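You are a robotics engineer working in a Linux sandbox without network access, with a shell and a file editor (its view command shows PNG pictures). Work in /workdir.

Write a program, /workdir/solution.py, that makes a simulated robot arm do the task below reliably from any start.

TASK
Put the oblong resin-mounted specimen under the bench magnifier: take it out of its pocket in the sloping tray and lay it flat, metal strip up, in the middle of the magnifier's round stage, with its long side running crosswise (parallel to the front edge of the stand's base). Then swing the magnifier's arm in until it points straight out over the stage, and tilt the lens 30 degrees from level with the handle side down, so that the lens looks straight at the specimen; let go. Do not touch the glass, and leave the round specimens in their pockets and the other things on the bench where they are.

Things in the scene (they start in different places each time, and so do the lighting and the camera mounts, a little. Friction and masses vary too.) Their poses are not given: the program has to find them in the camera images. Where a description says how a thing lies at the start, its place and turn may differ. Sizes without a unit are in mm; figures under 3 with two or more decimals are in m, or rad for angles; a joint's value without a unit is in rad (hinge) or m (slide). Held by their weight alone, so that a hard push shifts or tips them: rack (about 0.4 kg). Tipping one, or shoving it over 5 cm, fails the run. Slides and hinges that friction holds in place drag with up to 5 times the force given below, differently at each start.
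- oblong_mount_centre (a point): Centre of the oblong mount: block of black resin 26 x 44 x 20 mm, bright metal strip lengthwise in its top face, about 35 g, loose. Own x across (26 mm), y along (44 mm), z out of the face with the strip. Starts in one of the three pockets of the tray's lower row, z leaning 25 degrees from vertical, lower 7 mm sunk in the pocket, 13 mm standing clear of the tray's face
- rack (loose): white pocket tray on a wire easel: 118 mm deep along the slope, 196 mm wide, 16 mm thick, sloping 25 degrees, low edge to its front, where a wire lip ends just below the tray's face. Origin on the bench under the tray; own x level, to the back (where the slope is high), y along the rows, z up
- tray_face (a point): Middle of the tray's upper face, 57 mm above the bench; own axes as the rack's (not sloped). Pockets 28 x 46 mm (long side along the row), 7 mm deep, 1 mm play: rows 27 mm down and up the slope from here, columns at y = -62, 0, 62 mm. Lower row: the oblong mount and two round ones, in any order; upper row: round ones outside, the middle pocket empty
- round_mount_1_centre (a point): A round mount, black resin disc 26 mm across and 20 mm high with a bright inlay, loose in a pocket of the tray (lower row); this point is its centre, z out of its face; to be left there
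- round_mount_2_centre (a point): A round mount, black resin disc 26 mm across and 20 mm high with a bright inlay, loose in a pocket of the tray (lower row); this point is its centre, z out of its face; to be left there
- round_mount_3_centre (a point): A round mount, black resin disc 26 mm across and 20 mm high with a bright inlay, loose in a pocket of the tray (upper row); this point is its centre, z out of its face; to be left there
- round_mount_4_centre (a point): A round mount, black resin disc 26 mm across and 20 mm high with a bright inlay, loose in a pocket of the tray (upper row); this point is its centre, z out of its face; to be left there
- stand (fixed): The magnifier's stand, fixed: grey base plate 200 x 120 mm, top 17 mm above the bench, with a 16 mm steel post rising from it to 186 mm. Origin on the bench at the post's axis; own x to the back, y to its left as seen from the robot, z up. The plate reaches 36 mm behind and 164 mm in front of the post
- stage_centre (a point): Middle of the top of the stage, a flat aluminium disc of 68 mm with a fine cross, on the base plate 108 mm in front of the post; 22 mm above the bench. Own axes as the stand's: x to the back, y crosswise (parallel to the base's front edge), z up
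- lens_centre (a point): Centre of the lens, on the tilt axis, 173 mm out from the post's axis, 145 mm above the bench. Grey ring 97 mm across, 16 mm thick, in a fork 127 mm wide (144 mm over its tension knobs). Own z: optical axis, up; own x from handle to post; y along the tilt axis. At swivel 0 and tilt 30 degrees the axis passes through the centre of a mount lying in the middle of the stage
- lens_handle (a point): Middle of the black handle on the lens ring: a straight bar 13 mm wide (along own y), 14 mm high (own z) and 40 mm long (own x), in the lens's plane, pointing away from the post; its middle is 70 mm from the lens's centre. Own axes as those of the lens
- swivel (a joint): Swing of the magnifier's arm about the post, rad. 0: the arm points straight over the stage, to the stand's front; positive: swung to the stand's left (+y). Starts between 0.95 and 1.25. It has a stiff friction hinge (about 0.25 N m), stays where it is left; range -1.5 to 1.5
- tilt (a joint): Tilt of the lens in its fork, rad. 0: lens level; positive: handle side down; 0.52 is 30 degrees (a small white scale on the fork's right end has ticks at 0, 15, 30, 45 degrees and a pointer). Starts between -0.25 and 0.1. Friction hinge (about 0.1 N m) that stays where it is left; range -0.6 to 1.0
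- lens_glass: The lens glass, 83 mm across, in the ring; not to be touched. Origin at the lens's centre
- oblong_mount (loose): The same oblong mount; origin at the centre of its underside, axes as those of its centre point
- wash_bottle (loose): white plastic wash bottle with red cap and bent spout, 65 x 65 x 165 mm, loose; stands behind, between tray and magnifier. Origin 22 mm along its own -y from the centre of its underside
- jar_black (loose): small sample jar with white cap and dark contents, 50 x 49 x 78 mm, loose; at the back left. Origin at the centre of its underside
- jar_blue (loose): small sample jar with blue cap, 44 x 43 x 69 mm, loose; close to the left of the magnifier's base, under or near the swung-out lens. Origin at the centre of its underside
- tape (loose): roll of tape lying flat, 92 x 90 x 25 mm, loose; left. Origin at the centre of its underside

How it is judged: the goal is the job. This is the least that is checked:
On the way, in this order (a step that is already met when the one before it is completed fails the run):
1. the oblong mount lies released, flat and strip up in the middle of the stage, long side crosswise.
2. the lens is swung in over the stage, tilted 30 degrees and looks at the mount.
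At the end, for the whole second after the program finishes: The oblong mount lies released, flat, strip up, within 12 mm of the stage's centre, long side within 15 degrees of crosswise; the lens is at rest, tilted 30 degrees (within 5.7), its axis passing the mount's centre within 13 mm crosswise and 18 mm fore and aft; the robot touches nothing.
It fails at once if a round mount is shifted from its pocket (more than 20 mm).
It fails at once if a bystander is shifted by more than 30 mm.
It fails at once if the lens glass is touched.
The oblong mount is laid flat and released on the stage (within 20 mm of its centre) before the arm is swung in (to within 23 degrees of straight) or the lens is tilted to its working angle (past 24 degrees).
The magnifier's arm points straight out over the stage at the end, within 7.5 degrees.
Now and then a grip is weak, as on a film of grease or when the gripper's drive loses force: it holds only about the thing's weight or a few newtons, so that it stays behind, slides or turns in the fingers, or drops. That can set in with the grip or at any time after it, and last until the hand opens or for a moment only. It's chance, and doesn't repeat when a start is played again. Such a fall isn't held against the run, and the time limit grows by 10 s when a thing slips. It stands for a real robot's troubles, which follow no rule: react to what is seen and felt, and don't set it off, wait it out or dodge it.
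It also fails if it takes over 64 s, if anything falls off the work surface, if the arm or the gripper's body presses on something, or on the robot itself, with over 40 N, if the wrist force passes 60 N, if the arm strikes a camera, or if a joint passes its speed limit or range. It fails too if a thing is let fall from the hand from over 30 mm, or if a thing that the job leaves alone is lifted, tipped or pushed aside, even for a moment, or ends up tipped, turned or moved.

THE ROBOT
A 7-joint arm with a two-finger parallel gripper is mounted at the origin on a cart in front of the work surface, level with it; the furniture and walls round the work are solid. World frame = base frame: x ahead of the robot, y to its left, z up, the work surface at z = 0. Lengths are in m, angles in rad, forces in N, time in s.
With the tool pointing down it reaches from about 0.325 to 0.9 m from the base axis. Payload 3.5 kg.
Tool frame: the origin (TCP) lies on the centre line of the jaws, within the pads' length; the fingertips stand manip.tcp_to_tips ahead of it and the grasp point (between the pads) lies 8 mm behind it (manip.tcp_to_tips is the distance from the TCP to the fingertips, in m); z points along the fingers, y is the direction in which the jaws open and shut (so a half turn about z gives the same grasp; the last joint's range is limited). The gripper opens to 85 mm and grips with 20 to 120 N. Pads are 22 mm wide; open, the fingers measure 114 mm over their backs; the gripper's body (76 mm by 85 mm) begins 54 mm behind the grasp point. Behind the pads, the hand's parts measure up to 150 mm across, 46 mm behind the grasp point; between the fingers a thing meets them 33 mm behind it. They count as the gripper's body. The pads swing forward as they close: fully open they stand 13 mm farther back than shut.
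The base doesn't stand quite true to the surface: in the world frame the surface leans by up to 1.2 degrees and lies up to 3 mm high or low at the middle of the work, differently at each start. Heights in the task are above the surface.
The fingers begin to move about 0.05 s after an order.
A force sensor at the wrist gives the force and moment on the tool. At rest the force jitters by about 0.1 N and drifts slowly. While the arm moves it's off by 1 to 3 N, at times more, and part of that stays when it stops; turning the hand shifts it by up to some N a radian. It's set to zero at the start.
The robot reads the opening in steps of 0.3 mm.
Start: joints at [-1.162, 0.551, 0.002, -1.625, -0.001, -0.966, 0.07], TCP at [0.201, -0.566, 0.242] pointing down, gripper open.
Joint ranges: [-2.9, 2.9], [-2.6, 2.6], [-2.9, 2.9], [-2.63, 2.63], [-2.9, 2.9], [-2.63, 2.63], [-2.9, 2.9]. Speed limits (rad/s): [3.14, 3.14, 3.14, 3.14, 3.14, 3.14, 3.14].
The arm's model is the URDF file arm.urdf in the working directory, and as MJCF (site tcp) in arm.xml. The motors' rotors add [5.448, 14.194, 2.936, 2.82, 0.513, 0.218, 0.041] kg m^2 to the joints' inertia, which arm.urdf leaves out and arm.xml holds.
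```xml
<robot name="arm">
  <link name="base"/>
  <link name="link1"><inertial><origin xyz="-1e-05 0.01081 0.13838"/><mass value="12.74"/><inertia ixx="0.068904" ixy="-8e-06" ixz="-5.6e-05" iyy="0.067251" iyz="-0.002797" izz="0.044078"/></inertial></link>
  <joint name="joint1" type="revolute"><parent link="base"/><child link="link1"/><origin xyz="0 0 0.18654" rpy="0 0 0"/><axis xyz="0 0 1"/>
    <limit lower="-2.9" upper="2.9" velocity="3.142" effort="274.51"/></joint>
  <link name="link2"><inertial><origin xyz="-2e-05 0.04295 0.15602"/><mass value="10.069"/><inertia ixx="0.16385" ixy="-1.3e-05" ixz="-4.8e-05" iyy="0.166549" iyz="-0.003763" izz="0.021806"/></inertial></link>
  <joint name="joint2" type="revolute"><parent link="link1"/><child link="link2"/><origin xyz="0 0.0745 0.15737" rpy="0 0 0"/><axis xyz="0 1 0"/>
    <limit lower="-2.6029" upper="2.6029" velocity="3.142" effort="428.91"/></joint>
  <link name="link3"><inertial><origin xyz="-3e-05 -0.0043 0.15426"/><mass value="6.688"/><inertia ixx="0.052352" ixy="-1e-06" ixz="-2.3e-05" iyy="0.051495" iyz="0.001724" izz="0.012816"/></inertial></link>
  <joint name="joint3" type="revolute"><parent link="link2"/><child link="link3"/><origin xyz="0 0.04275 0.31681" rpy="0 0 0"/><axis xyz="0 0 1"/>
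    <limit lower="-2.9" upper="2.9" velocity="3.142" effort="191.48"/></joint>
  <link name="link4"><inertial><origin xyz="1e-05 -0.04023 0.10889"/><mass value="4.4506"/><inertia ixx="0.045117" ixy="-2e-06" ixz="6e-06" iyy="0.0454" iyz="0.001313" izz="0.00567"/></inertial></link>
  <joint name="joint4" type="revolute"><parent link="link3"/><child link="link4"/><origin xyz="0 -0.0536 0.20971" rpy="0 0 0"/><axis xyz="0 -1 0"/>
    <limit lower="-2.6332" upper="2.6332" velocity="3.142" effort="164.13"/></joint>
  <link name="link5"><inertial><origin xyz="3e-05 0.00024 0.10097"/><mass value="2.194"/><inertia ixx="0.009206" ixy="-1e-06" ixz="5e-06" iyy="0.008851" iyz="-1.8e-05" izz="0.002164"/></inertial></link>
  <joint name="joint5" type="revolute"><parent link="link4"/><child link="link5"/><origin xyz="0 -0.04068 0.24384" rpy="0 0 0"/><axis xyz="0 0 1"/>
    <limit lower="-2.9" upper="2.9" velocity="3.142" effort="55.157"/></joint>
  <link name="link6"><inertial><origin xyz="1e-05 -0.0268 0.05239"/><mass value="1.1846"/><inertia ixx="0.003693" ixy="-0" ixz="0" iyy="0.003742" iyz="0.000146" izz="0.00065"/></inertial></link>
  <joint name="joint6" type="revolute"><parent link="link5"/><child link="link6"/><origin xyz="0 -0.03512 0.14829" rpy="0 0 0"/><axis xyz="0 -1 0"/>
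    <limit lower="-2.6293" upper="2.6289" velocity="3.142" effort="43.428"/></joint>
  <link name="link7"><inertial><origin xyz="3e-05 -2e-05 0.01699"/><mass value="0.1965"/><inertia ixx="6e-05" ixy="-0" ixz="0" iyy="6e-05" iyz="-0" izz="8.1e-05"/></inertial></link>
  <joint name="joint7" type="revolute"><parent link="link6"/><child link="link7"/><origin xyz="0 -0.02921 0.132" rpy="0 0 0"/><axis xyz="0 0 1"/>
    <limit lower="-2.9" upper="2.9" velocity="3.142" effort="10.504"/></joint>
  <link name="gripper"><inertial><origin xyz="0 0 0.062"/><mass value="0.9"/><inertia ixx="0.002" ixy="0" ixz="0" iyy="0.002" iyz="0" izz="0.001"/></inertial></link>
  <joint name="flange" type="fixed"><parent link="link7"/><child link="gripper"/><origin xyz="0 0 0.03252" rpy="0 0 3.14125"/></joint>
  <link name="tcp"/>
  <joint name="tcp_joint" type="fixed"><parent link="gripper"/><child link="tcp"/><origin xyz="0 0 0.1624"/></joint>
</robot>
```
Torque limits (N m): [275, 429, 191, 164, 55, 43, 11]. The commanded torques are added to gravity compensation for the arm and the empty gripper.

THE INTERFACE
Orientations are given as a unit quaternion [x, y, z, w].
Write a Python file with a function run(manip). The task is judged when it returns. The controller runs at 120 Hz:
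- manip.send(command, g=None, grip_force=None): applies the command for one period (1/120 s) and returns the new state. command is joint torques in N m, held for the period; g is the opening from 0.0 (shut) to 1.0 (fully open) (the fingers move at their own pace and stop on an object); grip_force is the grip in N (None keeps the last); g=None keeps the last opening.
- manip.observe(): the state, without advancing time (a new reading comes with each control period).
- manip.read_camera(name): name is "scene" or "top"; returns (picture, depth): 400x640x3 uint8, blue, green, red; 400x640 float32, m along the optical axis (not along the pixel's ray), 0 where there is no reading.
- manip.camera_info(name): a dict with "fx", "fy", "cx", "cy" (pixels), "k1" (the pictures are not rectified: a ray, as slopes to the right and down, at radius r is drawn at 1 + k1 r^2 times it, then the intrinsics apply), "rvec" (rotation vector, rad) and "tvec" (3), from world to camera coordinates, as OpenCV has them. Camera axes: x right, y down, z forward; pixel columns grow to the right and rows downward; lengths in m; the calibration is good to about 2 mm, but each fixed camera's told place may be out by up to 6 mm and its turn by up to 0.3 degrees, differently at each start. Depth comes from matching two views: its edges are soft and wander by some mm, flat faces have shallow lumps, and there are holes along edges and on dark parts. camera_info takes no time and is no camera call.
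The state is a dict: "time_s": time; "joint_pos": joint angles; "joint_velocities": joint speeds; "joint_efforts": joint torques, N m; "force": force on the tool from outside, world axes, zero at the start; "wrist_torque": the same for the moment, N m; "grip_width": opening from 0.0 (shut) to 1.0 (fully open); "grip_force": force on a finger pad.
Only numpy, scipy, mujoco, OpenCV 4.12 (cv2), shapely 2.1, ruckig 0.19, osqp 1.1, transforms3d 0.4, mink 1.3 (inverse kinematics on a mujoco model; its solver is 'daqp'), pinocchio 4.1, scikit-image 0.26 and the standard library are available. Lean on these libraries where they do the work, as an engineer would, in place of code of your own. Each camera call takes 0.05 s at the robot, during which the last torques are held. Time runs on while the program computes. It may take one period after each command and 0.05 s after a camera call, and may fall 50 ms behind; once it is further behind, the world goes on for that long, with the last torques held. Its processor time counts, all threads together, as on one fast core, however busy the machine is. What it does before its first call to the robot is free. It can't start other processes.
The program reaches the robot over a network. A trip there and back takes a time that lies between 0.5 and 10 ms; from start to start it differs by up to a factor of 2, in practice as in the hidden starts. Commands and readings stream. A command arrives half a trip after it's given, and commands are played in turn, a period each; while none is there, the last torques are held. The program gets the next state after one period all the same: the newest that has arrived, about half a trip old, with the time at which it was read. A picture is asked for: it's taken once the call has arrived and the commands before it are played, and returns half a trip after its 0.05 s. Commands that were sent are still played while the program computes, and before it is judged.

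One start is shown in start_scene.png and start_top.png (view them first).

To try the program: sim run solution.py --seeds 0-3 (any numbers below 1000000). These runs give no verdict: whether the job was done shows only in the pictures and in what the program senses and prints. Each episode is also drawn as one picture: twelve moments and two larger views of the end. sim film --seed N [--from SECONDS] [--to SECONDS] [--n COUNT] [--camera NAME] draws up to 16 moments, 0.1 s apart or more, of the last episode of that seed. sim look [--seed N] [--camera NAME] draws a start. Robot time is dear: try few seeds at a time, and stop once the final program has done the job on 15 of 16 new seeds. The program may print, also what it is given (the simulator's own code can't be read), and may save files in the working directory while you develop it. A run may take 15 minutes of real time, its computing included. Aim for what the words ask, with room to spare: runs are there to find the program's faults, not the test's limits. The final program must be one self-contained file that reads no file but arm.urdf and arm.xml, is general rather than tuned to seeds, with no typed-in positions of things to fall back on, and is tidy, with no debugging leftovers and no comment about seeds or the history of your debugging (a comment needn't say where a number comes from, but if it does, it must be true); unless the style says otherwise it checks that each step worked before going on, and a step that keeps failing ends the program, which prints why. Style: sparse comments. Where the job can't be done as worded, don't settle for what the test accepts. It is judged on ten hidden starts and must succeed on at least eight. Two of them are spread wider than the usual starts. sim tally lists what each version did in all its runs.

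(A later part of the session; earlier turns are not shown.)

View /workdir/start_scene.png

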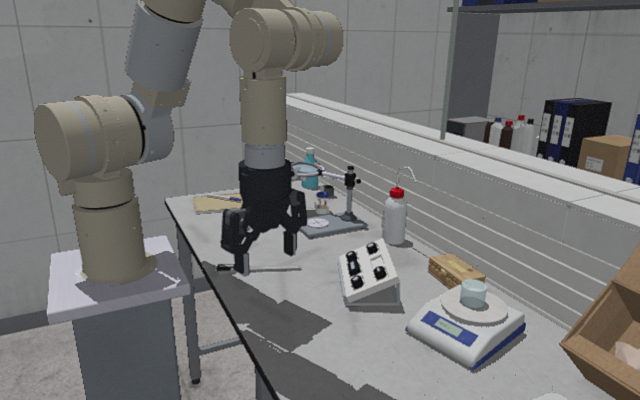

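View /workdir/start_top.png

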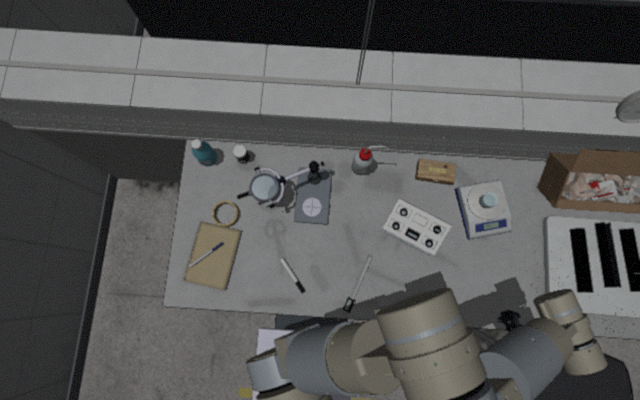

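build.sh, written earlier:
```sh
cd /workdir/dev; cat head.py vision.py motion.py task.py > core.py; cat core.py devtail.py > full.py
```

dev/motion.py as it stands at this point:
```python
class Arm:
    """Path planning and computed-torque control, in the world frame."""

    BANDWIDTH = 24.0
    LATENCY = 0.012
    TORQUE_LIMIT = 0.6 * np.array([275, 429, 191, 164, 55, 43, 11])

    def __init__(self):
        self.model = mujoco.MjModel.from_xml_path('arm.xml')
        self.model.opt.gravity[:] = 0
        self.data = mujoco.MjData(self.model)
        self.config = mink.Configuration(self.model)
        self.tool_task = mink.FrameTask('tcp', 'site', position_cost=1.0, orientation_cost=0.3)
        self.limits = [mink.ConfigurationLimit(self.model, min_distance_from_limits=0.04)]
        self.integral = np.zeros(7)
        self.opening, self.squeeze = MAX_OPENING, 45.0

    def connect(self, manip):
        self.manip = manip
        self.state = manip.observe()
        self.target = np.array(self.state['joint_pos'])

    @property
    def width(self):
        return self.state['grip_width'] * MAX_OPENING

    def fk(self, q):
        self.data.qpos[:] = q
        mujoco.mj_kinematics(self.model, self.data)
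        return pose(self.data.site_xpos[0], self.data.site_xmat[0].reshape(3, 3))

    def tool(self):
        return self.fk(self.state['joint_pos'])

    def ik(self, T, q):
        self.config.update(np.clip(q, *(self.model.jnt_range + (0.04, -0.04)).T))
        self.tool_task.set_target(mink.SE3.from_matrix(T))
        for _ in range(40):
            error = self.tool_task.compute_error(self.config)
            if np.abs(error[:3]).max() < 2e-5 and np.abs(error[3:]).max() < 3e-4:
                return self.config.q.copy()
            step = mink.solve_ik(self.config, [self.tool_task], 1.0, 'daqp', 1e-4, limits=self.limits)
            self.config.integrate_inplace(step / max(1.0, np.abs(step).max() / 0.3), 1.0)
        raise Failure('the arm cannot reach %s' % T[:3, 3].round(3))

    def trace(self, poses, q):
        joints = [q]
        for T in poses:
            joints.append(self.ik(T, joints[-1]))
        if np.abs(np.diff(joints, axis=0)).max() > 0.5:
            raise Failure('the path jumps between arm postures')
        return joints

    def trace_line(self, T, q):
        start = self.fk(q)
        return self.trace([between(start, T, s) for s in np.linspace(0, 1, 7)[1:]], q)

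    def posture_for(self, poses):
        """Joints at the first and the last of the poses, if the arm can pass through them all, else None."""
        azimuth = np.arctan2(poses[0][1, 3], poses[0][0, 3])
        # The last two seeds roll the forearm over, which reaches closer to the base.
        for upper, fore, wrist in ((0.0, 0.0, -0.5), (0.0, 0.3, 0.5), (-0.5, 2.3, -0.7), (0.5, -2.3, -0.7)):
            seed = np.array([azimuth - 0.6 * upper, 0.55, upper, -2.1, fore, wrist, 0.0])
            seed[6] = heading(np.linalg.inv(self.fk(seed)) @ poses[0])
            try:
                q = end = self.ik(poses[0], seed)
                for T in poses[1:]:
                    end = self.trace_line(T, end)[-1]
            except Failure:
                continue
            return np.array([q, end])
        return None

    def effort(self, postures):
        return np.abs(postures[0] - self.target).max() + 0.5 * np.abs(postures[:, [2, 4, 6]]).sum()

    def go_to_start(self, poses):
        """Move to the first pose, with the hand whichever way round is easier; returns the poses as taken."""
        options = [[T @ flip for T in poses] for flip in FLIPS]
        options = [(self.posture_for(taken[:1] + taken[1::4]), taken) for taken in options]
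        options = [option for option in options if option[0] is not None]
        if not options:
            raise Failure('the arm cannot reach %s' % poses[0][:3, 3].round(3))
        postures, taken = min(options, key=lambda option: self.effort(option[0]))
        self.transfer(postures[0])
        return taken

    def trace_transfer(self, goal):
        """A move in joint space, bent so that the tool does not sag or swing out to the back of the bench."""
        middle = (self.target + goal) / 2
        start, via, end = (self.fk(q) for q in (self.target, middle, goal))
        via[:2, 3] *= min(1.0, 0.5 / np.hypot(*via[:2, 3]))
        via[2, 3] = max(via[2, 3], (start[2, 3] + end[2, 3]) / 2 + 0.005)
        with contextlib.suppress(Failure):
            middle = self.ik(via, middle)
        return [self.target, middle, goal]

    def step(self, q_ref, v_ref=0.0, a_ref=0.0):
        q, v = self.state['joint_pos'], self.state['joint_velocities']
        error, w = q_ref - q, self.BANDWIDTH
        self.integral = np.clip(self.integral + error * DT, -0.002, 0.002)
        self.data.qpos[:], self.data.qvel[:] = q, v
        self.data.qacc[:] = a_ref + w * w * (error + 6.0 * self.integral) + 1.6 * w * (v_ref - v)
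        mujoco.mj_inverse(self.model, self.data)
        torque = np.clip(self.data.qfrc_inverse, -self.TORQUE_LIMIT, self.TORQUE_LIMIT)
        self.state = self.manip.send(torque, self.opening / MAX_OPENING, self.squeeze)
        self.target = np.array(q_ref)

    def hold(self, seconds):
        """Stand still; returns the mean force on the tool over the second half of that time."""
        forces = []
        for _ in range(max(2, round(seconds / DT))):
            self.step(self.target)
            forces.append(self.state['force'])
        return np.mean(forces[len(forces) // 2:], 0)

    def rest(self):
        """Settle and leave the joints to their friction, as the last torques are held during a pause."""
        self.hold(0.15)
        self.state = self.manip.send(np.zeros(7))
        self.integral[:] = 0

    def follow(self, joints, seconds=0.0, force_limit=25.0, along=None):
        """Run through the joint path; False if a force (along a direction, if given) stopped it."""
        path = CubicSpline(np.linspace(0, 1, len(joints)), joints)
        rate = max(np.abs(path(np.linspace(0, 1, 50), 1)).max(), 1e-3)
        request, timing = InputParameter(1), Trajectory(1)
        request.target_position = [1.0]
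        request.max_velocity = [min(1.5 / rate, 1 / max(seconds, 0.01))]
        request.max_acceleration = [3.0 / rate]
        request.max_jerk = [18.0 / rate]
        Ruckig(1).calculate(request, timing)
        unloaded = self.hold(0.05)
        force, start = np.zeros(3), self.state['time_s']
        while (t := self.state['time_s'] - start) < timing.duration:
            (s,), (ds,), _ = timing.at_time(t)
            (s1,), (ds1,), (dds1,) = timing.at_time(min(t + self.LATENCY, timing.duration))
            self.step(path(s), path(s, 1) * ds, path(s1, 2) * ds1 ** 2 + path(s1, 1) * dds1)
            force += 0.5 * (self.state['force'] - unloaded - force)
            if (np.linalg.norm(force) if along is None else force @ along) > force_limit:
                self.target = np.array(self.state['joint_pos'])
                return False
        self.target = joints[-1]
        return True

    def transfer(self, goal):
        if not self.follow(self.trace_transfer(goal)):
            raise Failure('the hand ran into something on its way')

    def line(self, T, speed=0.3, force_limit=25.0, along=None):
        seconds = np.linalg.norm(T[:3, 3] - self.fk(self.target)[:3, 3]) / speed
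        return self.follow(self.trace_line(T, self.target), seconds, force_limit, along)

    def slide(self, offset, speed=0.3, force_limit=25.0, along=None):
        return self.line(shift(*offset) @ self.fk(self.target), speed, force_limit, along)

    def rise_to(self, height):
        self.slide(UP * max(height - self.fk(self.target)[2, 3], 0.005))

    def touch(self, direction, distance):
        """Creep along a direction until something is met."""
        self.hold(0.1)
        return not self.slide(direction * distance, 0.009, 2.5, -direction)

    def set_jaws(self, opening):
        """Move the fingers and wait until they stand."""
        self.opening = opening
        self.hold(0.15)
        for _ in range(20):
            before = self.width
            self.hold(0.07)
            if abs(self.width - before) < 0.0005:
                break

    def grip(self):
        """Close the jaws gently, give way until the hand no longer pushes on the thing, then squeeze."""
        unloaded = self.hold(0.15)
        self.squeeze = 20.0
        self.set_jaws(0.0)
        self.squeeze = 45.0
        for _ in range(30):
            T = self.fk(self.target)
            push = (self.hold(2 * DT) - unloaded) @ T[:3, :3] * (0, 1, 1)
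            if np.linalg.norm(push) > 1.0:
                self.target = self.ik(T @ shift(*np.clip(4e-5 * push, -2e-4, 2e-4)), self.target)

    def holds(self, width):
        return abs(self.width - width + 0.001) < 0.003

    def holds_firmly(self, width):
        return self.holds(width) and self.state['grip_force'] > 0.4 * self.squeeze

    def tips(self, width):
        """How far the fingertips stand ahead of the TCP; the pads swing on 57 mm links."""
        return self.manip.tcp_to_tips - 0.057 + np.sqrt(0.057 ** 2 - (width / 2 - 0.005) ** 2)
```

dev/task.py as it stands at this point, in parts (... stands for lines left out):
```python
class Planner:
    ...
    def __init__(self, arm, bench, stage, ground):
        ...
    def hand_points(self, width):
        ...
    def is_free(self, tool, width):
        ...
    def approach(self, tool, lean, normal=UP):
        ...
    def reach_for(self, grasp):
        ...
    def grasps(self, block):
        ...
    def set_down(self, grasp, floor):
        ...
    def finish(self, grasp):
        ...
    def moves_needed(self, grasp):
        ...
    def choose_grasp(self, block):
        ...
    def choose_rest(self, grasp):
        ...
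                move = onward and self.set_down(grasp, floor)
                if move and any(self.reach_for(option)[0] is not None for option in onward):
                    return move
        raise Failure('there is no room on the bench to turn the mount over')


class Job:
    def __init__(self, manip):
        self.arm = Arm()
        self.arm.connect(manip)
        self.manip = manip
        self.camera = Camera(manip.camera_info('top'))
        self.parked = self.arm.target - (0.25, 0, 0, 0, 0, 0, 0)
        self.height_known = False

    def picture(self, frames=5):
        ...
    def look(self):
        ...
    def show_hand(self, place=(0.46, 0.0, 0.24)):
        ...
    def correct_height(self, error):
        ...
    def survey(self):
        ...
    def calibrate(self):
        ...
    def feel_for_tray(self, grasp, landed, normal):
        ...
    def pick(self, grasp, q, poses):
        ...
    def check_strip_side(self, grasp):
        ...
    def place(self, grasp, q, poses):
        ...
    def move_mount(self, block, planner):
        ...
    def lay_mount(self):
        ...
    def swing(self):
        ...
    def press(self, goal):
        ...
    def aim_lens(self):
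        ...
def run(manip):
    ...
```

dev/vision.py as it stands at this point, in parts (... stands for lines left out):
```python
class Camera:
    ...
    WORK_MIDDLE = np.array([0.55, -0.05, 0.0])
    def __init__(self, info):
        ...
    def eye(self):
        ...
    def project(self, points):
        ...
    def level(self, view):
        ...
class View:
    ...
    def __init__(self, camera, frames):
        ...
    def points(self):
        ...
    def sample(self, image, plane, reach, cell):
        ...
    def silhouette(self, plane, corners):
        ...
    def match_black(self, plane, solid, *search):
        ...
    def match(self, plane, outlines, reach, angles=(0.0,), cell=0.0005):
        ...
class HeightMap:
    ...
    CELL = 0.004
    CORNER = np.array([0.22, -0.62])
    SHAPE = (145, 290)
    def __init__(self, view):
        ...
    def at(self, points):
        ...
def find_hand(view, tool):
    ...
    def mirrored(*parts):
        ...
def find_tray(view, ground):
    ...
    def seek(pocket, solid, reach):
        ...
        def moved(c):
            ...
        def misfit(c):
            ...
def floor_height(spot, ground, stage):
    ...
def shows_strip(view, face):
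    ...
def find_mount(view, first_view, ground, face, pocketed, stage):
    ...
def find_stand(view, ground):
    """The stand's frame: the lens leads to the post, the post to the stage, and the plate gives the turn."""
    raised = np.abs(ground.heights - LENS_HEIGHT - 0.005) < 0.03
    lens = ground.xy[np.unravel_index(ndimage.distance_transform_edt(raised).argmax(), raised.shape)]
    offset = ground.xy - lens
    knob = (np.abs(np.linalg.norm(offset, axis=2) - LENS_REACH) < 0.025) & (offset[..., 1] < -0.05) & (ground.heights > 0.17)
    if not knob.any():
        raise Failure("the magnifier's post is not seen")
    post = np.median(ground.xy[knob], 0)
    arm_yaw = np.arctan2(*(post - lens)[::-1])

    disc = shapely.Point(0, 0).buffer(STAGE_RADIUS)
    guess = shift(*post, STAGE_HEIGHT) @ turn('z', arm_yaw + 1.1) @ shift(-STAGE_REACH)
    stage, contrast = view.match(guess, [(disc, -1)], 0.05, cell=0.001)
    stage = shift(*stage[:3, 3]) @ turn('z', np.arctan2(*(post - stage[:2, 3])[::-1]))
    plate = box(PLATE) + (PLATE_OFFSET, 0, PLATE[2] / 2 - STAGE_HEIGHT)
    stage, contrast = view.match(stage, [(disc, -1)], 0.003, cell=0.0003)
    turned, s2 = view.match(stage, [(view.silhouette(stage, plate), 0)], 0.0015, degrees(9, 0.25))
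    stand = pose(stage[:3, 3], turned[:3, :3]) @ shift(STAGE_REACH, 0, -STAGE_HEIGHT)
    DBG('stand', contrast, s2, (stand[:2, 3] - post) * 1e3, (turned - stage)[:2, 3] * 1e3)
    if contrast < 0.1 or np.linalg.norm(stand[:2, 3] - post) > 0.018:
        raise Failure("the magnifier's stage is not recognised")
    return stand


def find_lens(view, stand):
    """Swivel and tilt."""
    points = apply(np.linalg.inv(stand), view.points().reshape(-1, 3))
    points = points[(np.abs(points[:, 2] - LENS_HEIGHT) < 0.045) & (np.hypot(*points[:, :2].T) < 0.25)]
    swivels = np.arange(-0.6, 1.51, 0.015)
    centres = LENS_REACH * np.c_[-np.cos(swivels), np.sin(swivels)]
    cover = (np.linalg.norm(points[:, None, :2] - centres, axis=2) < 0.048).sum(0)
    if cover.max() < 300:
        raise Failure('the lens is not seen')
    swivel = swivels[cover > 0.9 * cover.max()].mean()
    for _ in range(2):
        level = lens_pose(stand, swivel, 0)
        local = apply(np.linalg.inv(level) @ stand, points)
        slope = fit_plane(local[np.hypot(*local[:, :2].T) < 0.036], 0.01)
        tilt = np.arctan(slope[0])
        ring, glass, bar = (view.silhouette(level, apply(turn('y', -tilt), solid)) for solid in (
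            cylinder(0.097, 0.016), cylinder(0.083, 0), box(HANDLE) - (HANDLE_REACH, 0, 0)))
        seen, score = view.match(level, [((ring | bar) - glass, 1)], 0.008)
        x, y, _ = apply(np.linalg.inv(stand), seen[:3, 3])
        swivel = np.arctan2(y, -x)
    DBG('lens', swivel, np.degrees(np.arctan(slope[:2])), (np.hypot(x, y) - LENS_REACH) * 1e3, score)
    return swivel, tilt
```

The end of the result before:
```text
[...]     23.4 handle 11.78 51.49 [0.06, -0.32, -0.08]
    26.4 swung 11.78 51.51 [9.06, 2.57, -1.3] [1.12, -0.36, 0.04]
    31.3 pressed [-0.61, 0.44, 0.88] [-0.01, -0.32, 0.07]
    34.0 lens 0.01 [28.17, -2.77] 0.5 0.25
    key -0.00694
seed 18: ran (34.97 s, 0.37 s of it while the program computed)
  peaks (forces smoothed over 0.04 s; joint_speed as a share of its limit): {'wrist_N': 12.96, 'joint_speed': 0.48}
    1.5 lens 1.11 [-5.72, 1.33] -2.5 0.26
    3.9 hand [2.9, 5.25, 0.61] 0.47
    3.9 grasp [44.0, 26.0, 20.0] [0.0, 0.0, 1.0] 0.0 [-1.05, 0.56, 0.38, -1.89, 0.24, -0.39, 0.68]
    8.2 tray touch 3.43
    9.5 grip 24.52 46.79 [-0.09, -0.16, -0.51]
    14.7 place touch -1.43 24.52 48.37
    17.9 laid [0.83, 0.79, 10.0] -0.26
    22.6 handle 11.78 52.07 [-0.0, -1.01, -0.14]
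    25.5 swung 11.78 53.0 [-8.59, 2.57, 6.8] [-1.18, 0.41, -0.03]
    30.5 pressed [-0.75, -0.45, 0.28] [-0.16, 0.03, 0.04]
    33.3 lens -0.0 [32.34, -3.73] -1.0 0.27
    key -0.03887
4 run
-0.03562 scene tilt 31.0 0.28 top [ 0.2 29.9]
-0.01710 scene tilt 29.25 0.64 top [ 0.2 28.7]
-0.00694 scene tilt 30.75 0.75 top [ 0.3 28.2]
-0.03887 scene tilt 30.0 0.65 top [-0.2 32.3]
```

```bash
cd /workdir; python - <<'E'
s=open('dev/motion.py').read()
s=s.replace("def __init__(self):","def __init__(self, manip):").replace("""
    def connect(self, manip):
""","")
open('dev/motion.py','w').write(s)
s=open('dev/task.py').read()
s=s.replace("""Arm()
        self.arm.connect(manip)""","Arm(manip)")
open('dev/task.py','w').write(s)
s=open('dev/vision.py').read()
s=s.replace("turned, s2 =","turned, _ =").replace("contrast, s2,","contrast,").replace("        seen, score = view.match(level,","        seen, _ = view.match(level,").replace("LENS_REACH) * 1e3, score)","LENS_REACH) * 1e3)")
s=s.replace("    stage, contrast = view.match(guess,","    stage, _ = view.match(guess,")
open('dev/vision.py','w').write(s)
E
sh dev/build.sh; grep -v "DBG(" dev/core.py > solution.py; python -m pyflakes solution.py 2>&1 | head; awk 'length>120' solution.py; cat solution.py
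```

```text
        return shapely.union_all([shapely.transform(part, lambda p: p * (1, side)) for part in parts for side in (1, -1)])
        shapely.Polygon([(-0.0625, 0), (-0.0625, 0.018), (-0.0725, 0.031), (-0.095, 0.041), (-0.112, 0.036), (-0.112, 0)]))
    knob = (np.abs(np.linalg.norm(offset, axis=2) - LENS_REACH) < 0.025) & (offset[..., 1] < -0.05) & (ground.heights > 0.17)
"""Lay the oblong mount on the magnifier's stage, swing the lens in and tilt it.

Things are found with the top camera, in a frame laid on the bench. That frame is
tied to the robot by looking at the hand (sideways) and by touch (height).
"""
import contextlib
import itertools
from typing import NamedTuple

import cv2
import mink
import mujoco
import numpy as np
import shapely
from ruckig import InputParameter, Ruckig, Trajectory
from scipy import ndimage
from scipy.interpolate import CubicSpline
from scipy.optimize import least_squares
from scipy.spatial.transform import Rotation

DT = 1 / 120
MAX_OPENING = 0.085

MOUNT = np.array([0.026, 0.044, 0.020])
POCKET_DEPTH = 0.007
TRAY = (0.118, 0.196)
TRAY_HEIGHT = 0.057
TRAY_SLOPE = np.radians(25)
ROW, COLUMN = 0.027, 0.062
PLATE = (0.200, 0.120, 0.017)
PLATE_OFFSET = 0.044  # of the plate's middle behind the stage's
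STAGE_RADIUS, STAGE_HEIGHT, LENS_HEIGHT = 0.034, 0.022, 0.145
STAGE_REACH, LENS_REACH = 0.108, 0.173
HANDLE = np.array([0.040, 0.013, 0.014])
HANDLE_REACH = 0.070
WORKING_TILT = np.radians(30)
PAD_WIDTH = 0.022
JAW_PLAY = 0.0065
TIP_GAP = 0.002
SETTLING_ANGLE = np.radians(20)
LEANS = np.radians([35, 45, 25, 55, 15])
SWIVEL_TOLERANCE = np.radians(3)
TILT_TOLERANCE = np.radians(4.5)
PRESS_ALLOWANCE = np.radians(1)  # the lens ends a little short of the tilt it is pressed to
UP = np.array([0.0, 0.0, 1.0])
HAND_DOWN = np.diag([1.0, -1.0, -1.0, 1.0])
FLIPS = (np.eye(4), np.diag([-1.0, -1.0, 1.0, 1.0]))


class Failure(Exception):
    pass


def pose(position=(0, 0, 0), rotation=None):
    T = np.eye(4)
    T[:3, 3] = position
    if rotation is not None:
        T[:3, :3] = rotation
    return T


def shift(x=0.0, y=0.0, z=0.0):
    return pose((x, y, z))


def turn(axis, angle):
    return pose(rotation=cv2.Rodrigues(np.eye(3)['xyz'.index(axis)] * angle)[0])


def apply(T, points):
    return np.asarray(points) @ T[:3, :3].T + T[:3, 3]


def unit(vector):
    return vector / np.linalg.norm(vector)


def heading(T):
    return np.arctan2(T[1, 0], T[0, 0])


def wrap(angle, period=2 * np.pi):
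    return (angle + period / 2) % period - period / 2


def degrees(limit, step):
    return np.radians(np.arange(-limit, limit + step / 2, step))


def between(A, B, s):
    spin = Rotation.from_matrix(B[:3, :3] @ A[:3, :3].T).as_rotvec()
    return pose(A[:3, 3] + s * (B[:3, 3] - A[:3, 3]), cv2.Rodrigues(s * spin)[0] @ A[:3, :3])


def box(size):
    return np.array(list(itertools.product((-0.5, 0.5), repeat=3))) * size


def cylinder(diameter, height):
    angles = np.linspace(0, 2 * np.pi, 32, endpoint=False)
    return np.array([(diameter * np.cos(a), diameter * np.sin(a), z) for a in angles for z in (-height, height)]) / 2


def fit_plane(points, scale=0.002):
    """Robust (dz/dx, dz/dy, z at the origin)."""
    A = np.c_[points[:, :2], np.ones(len(points))]
    start = [0, 0, np.median(points[:, 2])]
    return least_squares(lambda c: A @ c - points[:, 2], start, lambda c: A, loss='cauchy', f_scale=scale).x


def lens_pose(stand, swivel, tilt):
    return stand @ turn('z', -swivel) @ shift(-LENS_REACH, 0, LENS_HEIGHT) @ turn('y', -tilt)


class Block(NamedTuple):
    """The oblong mount at rest, in the bench frame. `centre` has z out of whichever face is uppermost."""

    centre: np.ndarray
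    size: np.ndarray
    strip: np.ndarray  # outward normal of the face with the strip, in the centre's axes
    sure: bool = True  # False if the strip might as well be on the opposite face
    sunk: float = 0.0

    def in_axes(self, R):
        return self._replace(centre=self.centre @ R, size=np.abs(self.size @ R[:3, :3]).round(6),
                             strip=np.rint(self.strip @ R[:3, :3]))


class Grasp(NamedTuple):
    """Jaws along the block's y, the hand leaning towards its +x; `tool` is in the block's frame."""

    block: Block
    lean: float
    tool: np.ndarray

    @property
    def width(self):
        return self.block.size[1]

    @property
    def turns(self):
        """Whether the block is set down with its +x face up, which brings the strip nearer to the top."""
        block = self.block
        return self.lean > 0 and block.size[1] > block.size[0] and block.strip[0] > block.strip[2]

    @property
    def outcome(self):
        return (self.block.in_axes(turn('y', np.pi / 2)) if self.turns else self.block)._replace(sunk=0.0)

    def put(self, floor):
        """The tool pose that sets the block down on a level frame, and the block as it will then lie."""
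        block = self.outcome
        block = block._replace(centre=floor @ shift(z=block.size[2] / 2))
        if not self.turns:
            return block.centre @ self.tool, block
        # It is let go standing on an edge, a little short of the quarter turn, and settles by itself.
        edge = block.size * (0.5, 0, -0.5)
        tipped = block.centre @ shift(*edge) @ turn('y', SETTLING_ANGLE) @ shift(*-edge)
        return tipped @ turn('y', -np.pi / 2) @ self.tool, block


class Camera:
    """The top camera, posed in the bench frame once `level` has been called."""

    WORK_MIDDLE = np.array([0.55, -0.05, 0.0])

    def __init__(self, info):
        self.info = info
        self.pose = np.linalg.inv(pose(info['tvec'], cv2.Rodrigues(np.asarray(info['rvec'], float))[0]))
        matrix = np.array([[info['fx'], 0, info['cx']], [0, info['fy'], info['cy']], [0, 0, 1]])
        pixels = np.mgrid[:400, :640][::-1].reshape(2, -1).T.astype(float)
        slopes = cv2.undistortPoints(pixels[:, None], matrix, np.array([info['k1'], 0, 0, 0]))
        self.rays = np.dstack([slopes.reshape(400, 640, 2), np.ones((400, 640))])

    @property
    def eye(self):
        return self.pose[:3, 3]

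    def project(self, points):
        local = apply(np.linalg.inv(self.pose), points)
        slopes = local[..., :2] / local[..., 2:]
        slopes *= 1 + self.info['k1'] * (slopes ** 2).sum(-1, keepdims=True)
        return slopes * (self.info['fx'], self.info['fy']) + (self.info['cx'], self.info['cy'])

    def level(self, view):
        """Move into the bench frame and return that frame's rough pose in the world."""
        points = view.points()[::3, ::3].reshape(-1, 3) - self.WORK_MIDDLE
        near = (np.abs(points) < (0.25, 0.45, 0.03)).all(1)
        dx, dy, z = fit_plane(points[near])
        bench = shift(*self.WORK_MIDDLE) @ turn('y', -dx) @ turn('x', dy) @ shift(*-self.WORK_MIDDLE)
        self.pose = np.linalg.inv(bench) @ shift(z=-z) @ self.pose
        return bench


class View:
    """Several frames of a still scene, averaged."""

    def __init__(self, camera, frames):
        self.camera = camera
        self.colour = sum(picture.astype(np.float32) for picture, _ in frames) / len(frames)
        self.shade = np.log(self.colour.mean(2) + 20)
        readings = sum((depth > 0).astype(np.float32) for _, depth in frames)
        self.depth = sum(depth for _, depth in frames) / np.where(readings > 0, readings, np.nan)

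    def points(self):
        return apply(self.camera.pose, self.camera.rays * self.depth[..., None])

    def sample(self, image, plane, reach, cell):
        """The image drawn onto a plane's x-y grid, indexed [x, y], with the origin in the middle."""
        count = int(np.ceil(reach / cell))
        x, y = np.mgrid[-count:count + 1, -count:count + 1] * cell
        pixels = self.camera.project(apply(plane, np.dstack([x, y, 0 * x]))).astype(np.float32)
        return cv2.remap(image, pixels, None, cv2.INTER_CUBIC, borderMode=cv2.BORDER_REPLICATE)

    def silhouette(self, plane, corners):
        """Outline, on the plane, of a convex solid given in the plane's frame."""
        eye = apply(np.linalg.inv(plane), self.camera.eye)
        flat = eye + (corners - eye) * eye[2] / (eye[2] - corners[:, 2:])
        return shapely.MultiPoint(flat[:, :2]).convex_hull

    def match_black(self, plane, solid, *search):
        """Blur makes black things look a little smaller than they are."""
        return self.match(plane, [(self.silhouette(plane, solid).buffer(-0.0017), 1)], *search)

    def match(self, plane, outlines, reach, angles=(0.0,), cell=0.0005):
        """Slide and turn outlines over the plane until they sit on edges; returns the pose and a score up to 1.

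        `outlines` holds (shape, polarity): 1 if darker than its surroundings, -1 if brighter, 0 if either.
        """
        probes, polarity = [], []
        for shape, sign in outlines:
            for ring in shapely.get_rings(shapely.get_parts(shapely.orient_polygons(shape))):
                along = np.arange(0, ring.length, 0.004)
                a, b = (shapely.get_coordinates(shapely.line_interpolate_point(ring, (along + d) % ring.length))
                        for d in (-0.0005, 0.0005))
                outward = (b - a)[:, ::-1] * (1, -1) / np.linalg.norm(b - a, axis=1, keepdims=True)
                probes.append([(a + b) / 2 + side * 0.002 * outward for side in (1, -1)])
                polarity += [sign] * len(along)
        probes, polarity = np.concatenate(probes, 1), np.array(polarity, np.float32)[:, None, None]
        slide = round(reach / cell)
        image = self.sample(self.shade, plane, np.linalg.norm(probes, axis=2).max() + reach + 2 * cell, cell)
        windows = np.lib.stride_tricks.sliding_window_view(image, (2 * slide + 1,) * 2)
        best = (None, -np.inf)
        for angle in angles:
            cells = np.rint(probes @ turn('z', angle)[:2, :2].T / cell).astype(int) + len(image) // 2 - slide
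            step = np.tanh((windows[tuple(cells[0].T)] - windows[tuple(cells[1].T)]) / 0.7)
            score = np.where(polarity == 0, np.abs(step), polarity * step).mean(0)
            if score.max() > best[1]:
                x, y = (np.array(np.unravel_index(score.argmax(), score.shape)) - slide) * cell
                best = plane @ shift(x, y) @ turn('z', angle), float(score.max())
        return best


class HeightMap:
    """Heights above the bench within the arm's working area, indexed [x, y]."""

    CELL = 0.004
    CORNER = np.array([0.22, -0.62])
    SHAPE = (145, 290)

    def __init__(self, view):
        points = view.points().reshape(-1, 3)
        points = points[points[:, 2] < 0.25]
        cells = np.rint((points[:, :2] - self.CORNER) / self.CELL).astype(int)
        inside = ((cells >= 0) & (cells < self.SHAPE)).all(1)
        heights = np.full(self.SHAPE, -1.0)
        np.maximum.at(heights, tuple(cells[inside].T), points[inside, 2])
        nearest = ndimage.distance_transform_edt(heights < -0.05, return_distances=False, return_indices=True)
        self.heights = heights[tuple(nearest)].astype(np.float32)
        self.xy = np.dstack(np.indices(self.SHAPE)) * self.CELL + self.CORNER

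    def at(self, points):
        cells = (np.atleast_2d(points)[:, :2] - self.CORNER) / self.CELL
        return ndimage.map_coordinates(self.heights, cells.T, order=1, mode='nearest')


def find_hand(view, tool):
    """Where the open hand, shown face-on, is seen relative to the tool pose it is thought to have."""
    def mirrored(*parts):
        return shapely.union_all([shapely.transform(part, lambda p: p * (1, side)) for part in parts for side in (1, -1)])

    # The hand's profile in the tool's (z, y).
    frame = mirrored(
        shapely.LineString([(-0.102, 0.0615), (-0.0535, 0.069), (-0.046, 0.052), (-0.0715, 0.0265)]).buffer(0.005, 2),
        shapely.box(-0.045, 0.0505, -0.008, 0.0565),
        shapely.Polygon([(-0.0625, 0), (-0.0625, 0.018), (-0.0725, 0.031), (-0.095, 0.041), (-0.112, 0.036), (-0.112, 0)]))
    pads = mirrored(shapely.box(-0.0415, 0.044, -0.0045, 0.0505))
    coupling = shapely.box(-0.165, -0.036, -0.115, 0.036)
    seen = tool @ turn('y', -np.pi / 2)
    for reach, cell in ((0.022, 0.001), (0.002, 0.0004)):
        seen, score = view.match(seen, [(frame, 1), (pads, -1), (coupling, 1)], reach, cell=cell)
    return seen[:3, 3], score


def find_tray(view, ground):
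    """The frame of the tray's sloping face, and the oblong mount in its pocket."""
    x, y = np.mgrid[-32:33, -32:33] * ground.CELL
    heights = np.pad(np.clip(ground.heights, 0, 0.1), 32)
    half_depth, half_width = TRAY[0] / 2 * np.cos(TRAY_SLOPE), TRAY[1] / 2
    best = (np.inf, None)
    for yaw in np.radians(np.arange(-120, 121, 4)):
        u, v = x * np.cos(yaw) + y * np.sin(yaw), y * np.cos(yaw) - x * np.sin(yaw)
        beyond = np.maximum(np.abs(u) - half_depth, np.abs(v) - half_width)
        template = np.where(beyond < 0, TRAY_HEIGHT + u * np.tan(TRAY_SLOPE), 0).astype(np.float32)
        # The bench just behind the high edge is hidden from the camera.
        mask = ((beyond < 0.016) & (u < half_depth)).astype(np.float32)
        cost = cv2.matchTemplate(heights, template, cv2.TM_SQDIFF, mask=mask) / mask.sum()
        i, j = np.unravel_index(cost.argmin(), cost.shape)
        if cost[i, j] < best[0]:
            best = cost[i, j], shift(*ground.xy[i, j], TRAY_HEIGHT) @ turn('z', yaw)
    rack = best[1]

    proud = MOUNT[2] - POCKET_DEPTH
    oblong, disc = box([*MOUNT[:2], proud]), cylinder(MOUNT[0], proud)
    pockets = np.array([(-ROW, -COLUMN), (-ROW, 0), (-ROW, COLUMN), (ROW, -COLUMN), (ROW, COLUMN)])

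    def seek(pocket, solid, reach):
        plane = rack @ turn('y', -TRAY_SLOPE) @ shift(*pocket, proud / 2)
        return view.match_black(plane, solid, reach)

    evidence = [seek(p, oblong, 0.018)[1] for p in pockets[:3]]
    index = int(np.argmax(evidence))
    for reach in (0.02, 0.012):
        found = [seek(p, oblong if i == index else disc, reach) for i, p in enumerate(pockets)]
        centres = np.array([T[:3, 3] for T, _ in found])
        # Round mounts can slide along their pockets, so only their rows count.
        weights = np.array([(1, i == index) for i in range(len(pockets))])

        def moved(c):
            return rack @ shift(c[0], c[1]) @ turn('z', c[2])

        def misfit(c):
            local = apply(np.linalg.inv(moved(c) @ turn('y', -TRAY_SLOPE)), centres)
            return (weights * (local[:, :2] - pockets)).ravel()

        fit = least_squares(misfit, np.zeros(3))
        rack = moved(fit.x)
    if min(score for _, score in found) < 0.35 or np.abs(fit.fun).max() > 0.003:
        raise Failure('the tray and its mounts are not recognised')
    face = rack @ turn('y', -TRAY_SLOPE)
    x, y, _ = apply(np.linalg.inv(face), centres[index])
    return face, Block(face @ shift(x, y, MOUNT[2] / 2 - POCKET_DEPTH), MOUNT, UP, sunk=POCKET_DEPTH)


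def floor_height(spot, ground, stage):
    x, y, _ = apply(np.linalg.inv(stage), spot)
    if np.hypot(x, y) < STAGE_RADIUS:
        return STAGE_HEIGHT
< truncated lines 352-680 >
...28 * normal) @ end
        return [pose((*clear[:2, 3], 0.19 if lean else 0.135), clear[:3, :3]), clear, end]

    def reach_for(self, grasp):
        poses = self.approach(grasp.block.centre @ grasp.tool, grasp.lean, grasp.block.centre[:3, 2])
        poses[0][2, 3] = max(poses[0][2, 3], 0.17)
        return self.arm.posture_for(poses), poses

    def grasps(self, block):
        for quarter in range(4):
            facing = block.in_axes(turn('z', quarter * np.pi / 2))
            if not facing.sure:
                facing = facing._replace(strip=np.abs(facing.strip))
            if block.sunk and block.strip[2] > 0:
                leans = [0.0] if quarter == 1 else []
            else:
                leans = [0.0] * (quarter < 2) + [lean for lean in LEANS if facing.sure or lean < np.radians(50)]
            for lean, flip in itertools.product(leans, FLIPS):
                room = facing.size[2] / 2 - facing.sunk - TIP_GAP - PAD_WIDTH / 2 * np.sin(lean)
                past_centre = min(room / np.cos(lean), 0.005, 0.025 - facing.size[2] / 2)
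                tool = turn('y', lean) @ shift(z=self.arm.tips(facing.size[1]) - past_centre) @ HAND_DOWN @ flip
                if (facing.sunk and not lean) or self.is_free(facing.centre @ tool, facing.size[1]):
                    yield Grasp(facing, lean, tool)

    def set_down(self, grasp, floor):
        """(postures, poses, the block afterwards) for putting it on a floor frame, or None."""
        tool, block = grasp.put(floor)
        poses = self.approach(tool, grasp.lean)
        postures = self.arm.posture_for(poses)
        return None if postures is None else (postures, poses, block)

    def finish(self, grasp):
        """The easier way of laying the block on the stage as it should lie, or None."""
        outcome = grasp.outcome
        if outcome.strip[2] < 1:
            return None
        key = grasp.tool.round(5).tobytes(), outcome.size.tobytes()
        if key not in self.finishes:
            across = outcome.size[1] < outcome.size[0]
            floors = [self.stage @ turn('z', np.pi / 2 * across) @ flip for flip in FLIPS]
            moves = [self.set_down(grasp, floor) for floor in floors
                     if (across and not grasp.lean) or self.is_free(grasp.put(floor)[0], grasp.width)]
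            self.finishes[key] = [move for move in moves if move]
        return min(self.finishes[key], key=lambda move: self.arm.effort(move[0]), default=None)

    def moves_needed(self, grasp):
        return 1 if self.finish(grasp) else 3 if grasp.outcome.strip[2] < 0 else 2

    def choose_grasp(self, block):
        """(grasp, postures, poses): fewest moves first, then a plain grasp before a needlessly leaning one."""
        grasps = list(self.grasps(block))
        for needed, askew in itertools.product((1, 2, 3), (False, True)):
            options = [(grasp, *self.reach_for(grasp)) for grasp in grasps
                       if (grasp.lean > 0 and not grasp.turns) == askew and self.moves_needed(grasp) == needed]
            options = [option for option in options if option[1] is not None]
            if options:
                return min(options, key=lambda option: self.arm.effort(option[1]) + 50 * option[0].width)
        raise Failure('the mount lies where the hand cannot get at it')

    def choose_rest(self, grasp):
        """A move to an open spot on the bench from which the block is one move nearer to the stage."""
        needed = self.moves_needed(grasp)
        cluttered = np.pad(ndimage.uniform_filter(self.ground.heights, 3)[1:-1, 1:-1] > 0.005, 1, constant_values=True)
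        room = (ndimage.distance_transform_edt(~cluttered) * self.ground.CELL)[::7, ::7].ravel()
        spots = self.ground.xy[::7, ::7].reshape(-1, 2)
        radius = np.linalg.norm(spots, axis=1)
        spots = spots[(room > 0.045) & (radius > 0.36) & (radius < 0.62) & (spots[:, 0] > 0.33)]
        for spot in sorted(spots, key=lambda xy: np.linalg.norm(xy - self.stage[:2, 3] + (0.1, 0.1)))[:40]:
            for yaw in degrees(165, 30):
                floor = shift(*spot) @ turn('z', yaw)
                tool, block = grasp.put(floor)
                if not self.is_free(tool, grasp.width):
                    continue
                onward = [option for option in self.grasps(block) if self.moves_needed(option) < needed]
                move = onward and self.set_down(grasp, floor)
                if move and any(self.reach_for(option)[0] is not None for option in onward):
                    return move
        raise Failure('there is no room on the bench to turn the mount over')


class Job:
    def __init__(self, manip):
        self.arm = Arm(manip)
        self.manip = manip
        self.camera = Camera(manip.camera_info('top'))
        self.parked = self.arm.target - (0.25, 0, 0, 0, 0, 0, 0)
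        self.height_known = False

    def picture(self, frames=5):
        self.arm.rest()
        return View(self.camera, [self.manip.read_camera('top') for _ in range(frames)])

    def look(self):
        self.arm.transfer(self.parked)
        return self.picture()

    def show_hand(self, place=(0.46, 0.0, 0.24)):
        """A view of the hand held face-on to the camera, and the tool's pose in the bench frame."""
        facing = unit(place - apply(self.bench, self.camera.eye))
        across = unit(np.cross((0.4, 0.9, 0.0), facing))
        shown = pose(place, np.c_[facing, across, np.cross(facing, across)])
        self.arm.transfer(self.arm.ik(shown, np.array([-1.0, 1.0, 0.3, -2.0, 1.2, -1.4, 0.0])))
        self.arm.hold(0.1)
        view = self.picture(4)
        return view, np.linalg.inv(self.bench) @ self.arm.tool()

    def correct_height(self, error):
        self.bench[2, 3] += error

    def survey(self):
        view = self.first_view = self.look()
        self.bench = self.camera.level(view)
        self.ground = HeightMap(view)
        self.face, self.pocketed = find_tray(view, self.ground)
        self.stand = find_stand(view, self.ground)
        self.swivel, self.tilt = find_lens(view, self.stand)
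        self.stage = self.stand @ shift(-STAGE_REACH, 0, STAGE_HEIGHT)

    def calibrate(self):
        """Take the camera's sideways error out of the bench frame."""
        for place in ((0.46, 0.0, 0.24), (0.42, 0.04, 0.27)):
            view, tool = self.show_hand(place)
            seen, score = find_hand(view, tool)
            error, ray = seen - tool[:3, 3], seen - self.camera.eye
            if score > 0.22:
                self.bench = self.bench @ shift(*(ray * error[2] / ray[2] - error))
                return
        raise Failure('the hand is not recognised in the top camera')

    def feel_for_tray(self, grasp, landed, normal):
        """Touch the tray's face with the fingertips. Returns the grasp pose at the true height, or None."""
        arm = self.arm
        if not (arm.line(shift(*0.004 * normal) @ landed, 0.04, 5) and arm.touch(-normal, 0.014)):
            return None
        tip_gap = TIP_GAP + arm.tips(grasp.width) - arm.tips(grasp.width + 2 * JAW_PLAY)
        error = ((arm.tool() - landed)[:3, 3] @ normal + tip_gap) / normal[2]
        self.correct_height(error)
        self.height_known = True
        landed = shift(z=error) @ landed
        arm.line(landed, 0.02)
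        return landed

    def pick(self, grasp, q, poses):
        """Lift the mount to travelling height. Returns the grasp as made, or None if the mount stayed behind."""
        arm, opening = self.arm, grasp.width + 2 * JAW_PLAY
        _, clear, landed = poses
        normal = unit((clear - landed)[:3, 3])
        arm.opening = opening
        arm.transfer(q)
        if not arm.line(clear, force_limit=10):
            return None
        if not self.height_known:
            landed = self.feel_for_tray(grasp, landed, normal)
            if landed is None:
                return None
        elif not arm.line(landed, 0.03, 5):
            arm.slide(0.003 * normal, 0.02)
            if (arm.tool() - landed)[:3, 3] @ normal > 0.008:
                return None
        for _ in range(3):
            arm.grip()
            gripped = arm.tool()
            if arm.holds_firmly(grasp.width):
                arm.slide(0.022 * normal, 0.07)
                if arm.holds_firmly(grasp.width):
                    arm.rise_to(0.19 if grasp.lean else 0.125)
                    deeper = (np.linalg.inv(landed) @ gripped)[2, 3]
                    return grasp._replace(tool=grasp.tool @ shift(z=deeper)) if arm.holds(grasp.width) else None
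                # The grip has gone weak: put the mount back while that is still a short way.
                if not (arm.holds(grasp.width) and arm.line(gripped, 0.02, 4)):
                    return None
            elif not arm.holds(grasp.width):
                return None
            print('The grip is weak; taking hold again.')
            arm.set_jaws(opening)
            arm.hold(0.2)
        return None

    def check_strip_side(self, grasp):
        """Show the camera one of the two faces that may carry the strip."""
        view, tool = self.show_hand()
        centre = tool @ np.linalg.inv(grasp.tool)
        side = np.sign(centre[2, 0])
        face = centre @ turn('y', side * np.pi / 2) @ shift(z=grasp.block.size[0] / 2)
        if grasp.block.size[2] > grasp.block.size[1]:
            face = face @ turn('z', np.pi / 2)
        strip = np.array([side if shows_strip(view, face) else -side, 0, 0])
        return grasp._replace(block=grasp.block._replace(strip=strip, sure=True))

    def place(self, grasp, q, poses):
        """Set the mount down by touch; False if it was lost on the way."""
        arm, landed = self.arm, poses[-1]
        arm.transfer(q)
        if not (arm.holds(grasp.width) and arm.line(poses[1], 0.25, 10)):
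            return False
        if arm.line(shift(z=0.006) @ landed, 0.05, 5) and arm.touch(-UP, 0.012):
            error = arm.tool()[2, 3] - landed[2, 3]
            if grasp.block.sunk and abs(error) < 0.004 and arm.holds_firmly(grasp.width):
                self.correct_height(error)
        return arm.holds(grasp.width)

    def move_mount(self, block, planner):
        """One pick and place. Returns how the mount lies if it was put down for another, else None."""
        arm = self.arm
        grasp, (q, _), poses = planner.choose_grasp(block)
        resting = None
        lifted = self.pick(grasp, q, poses)
        if lifted:
            grasp = lifted
            if not grasp.block.sure and grasp.block.strip[0]:
                grasp = self.check_strip_side(grasp)
            arm.rest()
            finish = planner.finish(grasp)
            (q, _), poses, block = finish or planner.choose_rest(grasp)
            if self.place(grasp, q, poses) and not finish:
                resting = block
        arm.set_jaws(grasp.width + 2 * JAW_PLAY)
        if not lifted and arm.tool()[2, 3] < poses[1][2, 3]:
            arm.line(poses[1], 0.1)
        arm.rise_to(0.19)
        return resting

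    def lay_mount(self):
        block, ground = self.pocketed, self.ground
        for _ in range(6):
            block = self.move_mount(block, Planner(self.arm, self.bench, self.stage, ground))
            if block is not None:
                self.arm.rest()
                continue
            view = self.look()
            block = find_mount(view, self.first_view, self.ground, self.face, self.pocketed, self.stage)
            error = np.linalg.inv(self.stage) @ block.centre
            off, askew = 1000 * np.hypot(*error[:2, 3]), np.degrees(abs(wrap(heading(error), np.pi)))
            if block.strip[2] > 0 and off < 6 and askew < 7:
                print('Mount laid %.1f mm off centre and %.0f degrees off crosswise.' % (off, askew))
                return
            print('The mount is not in place; fetching it.')
            # Without the mount itself, which lay elsewhere in the first view.
            ground = HeightMap(view)
            ground.heights = np.minimum(ground.heights, self.ground.heights)
        raise Failure('the mount could not be laid in the middle of the stage')

    def swing(self):
        """Grip the handle and lead it round the post. True if it was still between the pads at the end."""
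        arm = self.arm
        x, _, z = apply(turn('y', -self.tilt), (-HANDLE_REACH - 0.005, 0, 0))
        arc = [self.bench @ lens_pose(self.stand, swivel, 0) @ shift(x, 0, z - 0.002) @ HAND_DOWN
               for swivel in np.linspace(self.swivel, 0, 13)]
        arm.opening = 0.04
        _, *arc = arm.go_to_start([pose((*arc[0][:2, 3], 0.25), arc[0][:3, :3])] + arc)
        if not (arm.line(shift(z=0.035) @ arc[0], force_limit=12) and arm.line(arc[0], 0.07, 8)):
            return False
        for _ in range(3):
            arm.grip()
            if arm.holds_firmly(HANDLE[1]):
                break
            arm.set_jaws(0.03)
            arm.hold(0.2)
        swung = arm.holds(HANDLE[1]) and arm.follow(arm.trace(arc[1:], arm.target), 2.0 * abs(self.swivel), 35)
        arm.hold(0.25)
        swung = swung and arm.holds(HANDLE[1])
        arm.set_jaws(0.03)
        if swung:
            self.swivel = 0.0
            arm.slide(UP * 0.045)
        return swung

    def press(self, goal):
        """Push the handle down with the shut fingertips; where they stop sets the tilt."""
        arm = self.arm
        arc = []
        for tilt in np.linspace(self.tilt - 0.2, goal + PRESS_ALLOWANCE, 9):
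            x, _, z = apply(turn('y', -tilt), (-0.068, 0, HANDLE[2] / 2))
            arc.append(self.bench @ lens_pose(self.stand, self.swivel, 0)
                       @ shift(x - PAD_WIDTH / 2, 0, z + arm.tips(0)) @ HAND_DOWN)
        arm.set_jaws(0.0)
        _, *arc = arm.go_to_start([pose((*arc[0][:2, 3], max(0.2, arc[0][2, 3] + 0.005)), arc[0][:3, :3])] + arc)
        if arm.line(arc[0], 0.1, 10):
            arm.follow(arm.trace(arc[1:], arm.target), 1.8)
        arm.hold(0.2)

    def aim_lens(self):
        goal = WORKING_TILT
        for _ in range(3):
            swung = abs(self.swivel) < SWIVEL_TOLERANCE or self.swing()
            if swung:
                self.press(goal)
            self.arm.rise_to(0.24)
            self.swivel, self.tilt = find_lens(self.look(), self.stand)
            print('Lens at swivel %.1f and tilt %.1f degrees.' % tuple(np.degrees([self.swivel, self.tilt])))
            short = WORKING_TILT - self.tilt
            if abs(self.swivel) < SWIVEL_TOLERANCE and abs(short) < TILT_TOLERANCE:
                return
            if short < -TILT_TOLERANCE:
                break
            if swung and TILT_TOLERANCE < short < 2 * TILT_TOLERANCE:
                goal = WORKING_TILT + short / 2
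        raise Failure('the lens could not be brought to its working position')


def run(manip):
    job = Job(manip)
    try:
        job.survey()
        job.calibrate()
        job.lay_mount()
        job.aim_lens()
    except Failure as reason:
        print('Stopped:', reason)
```

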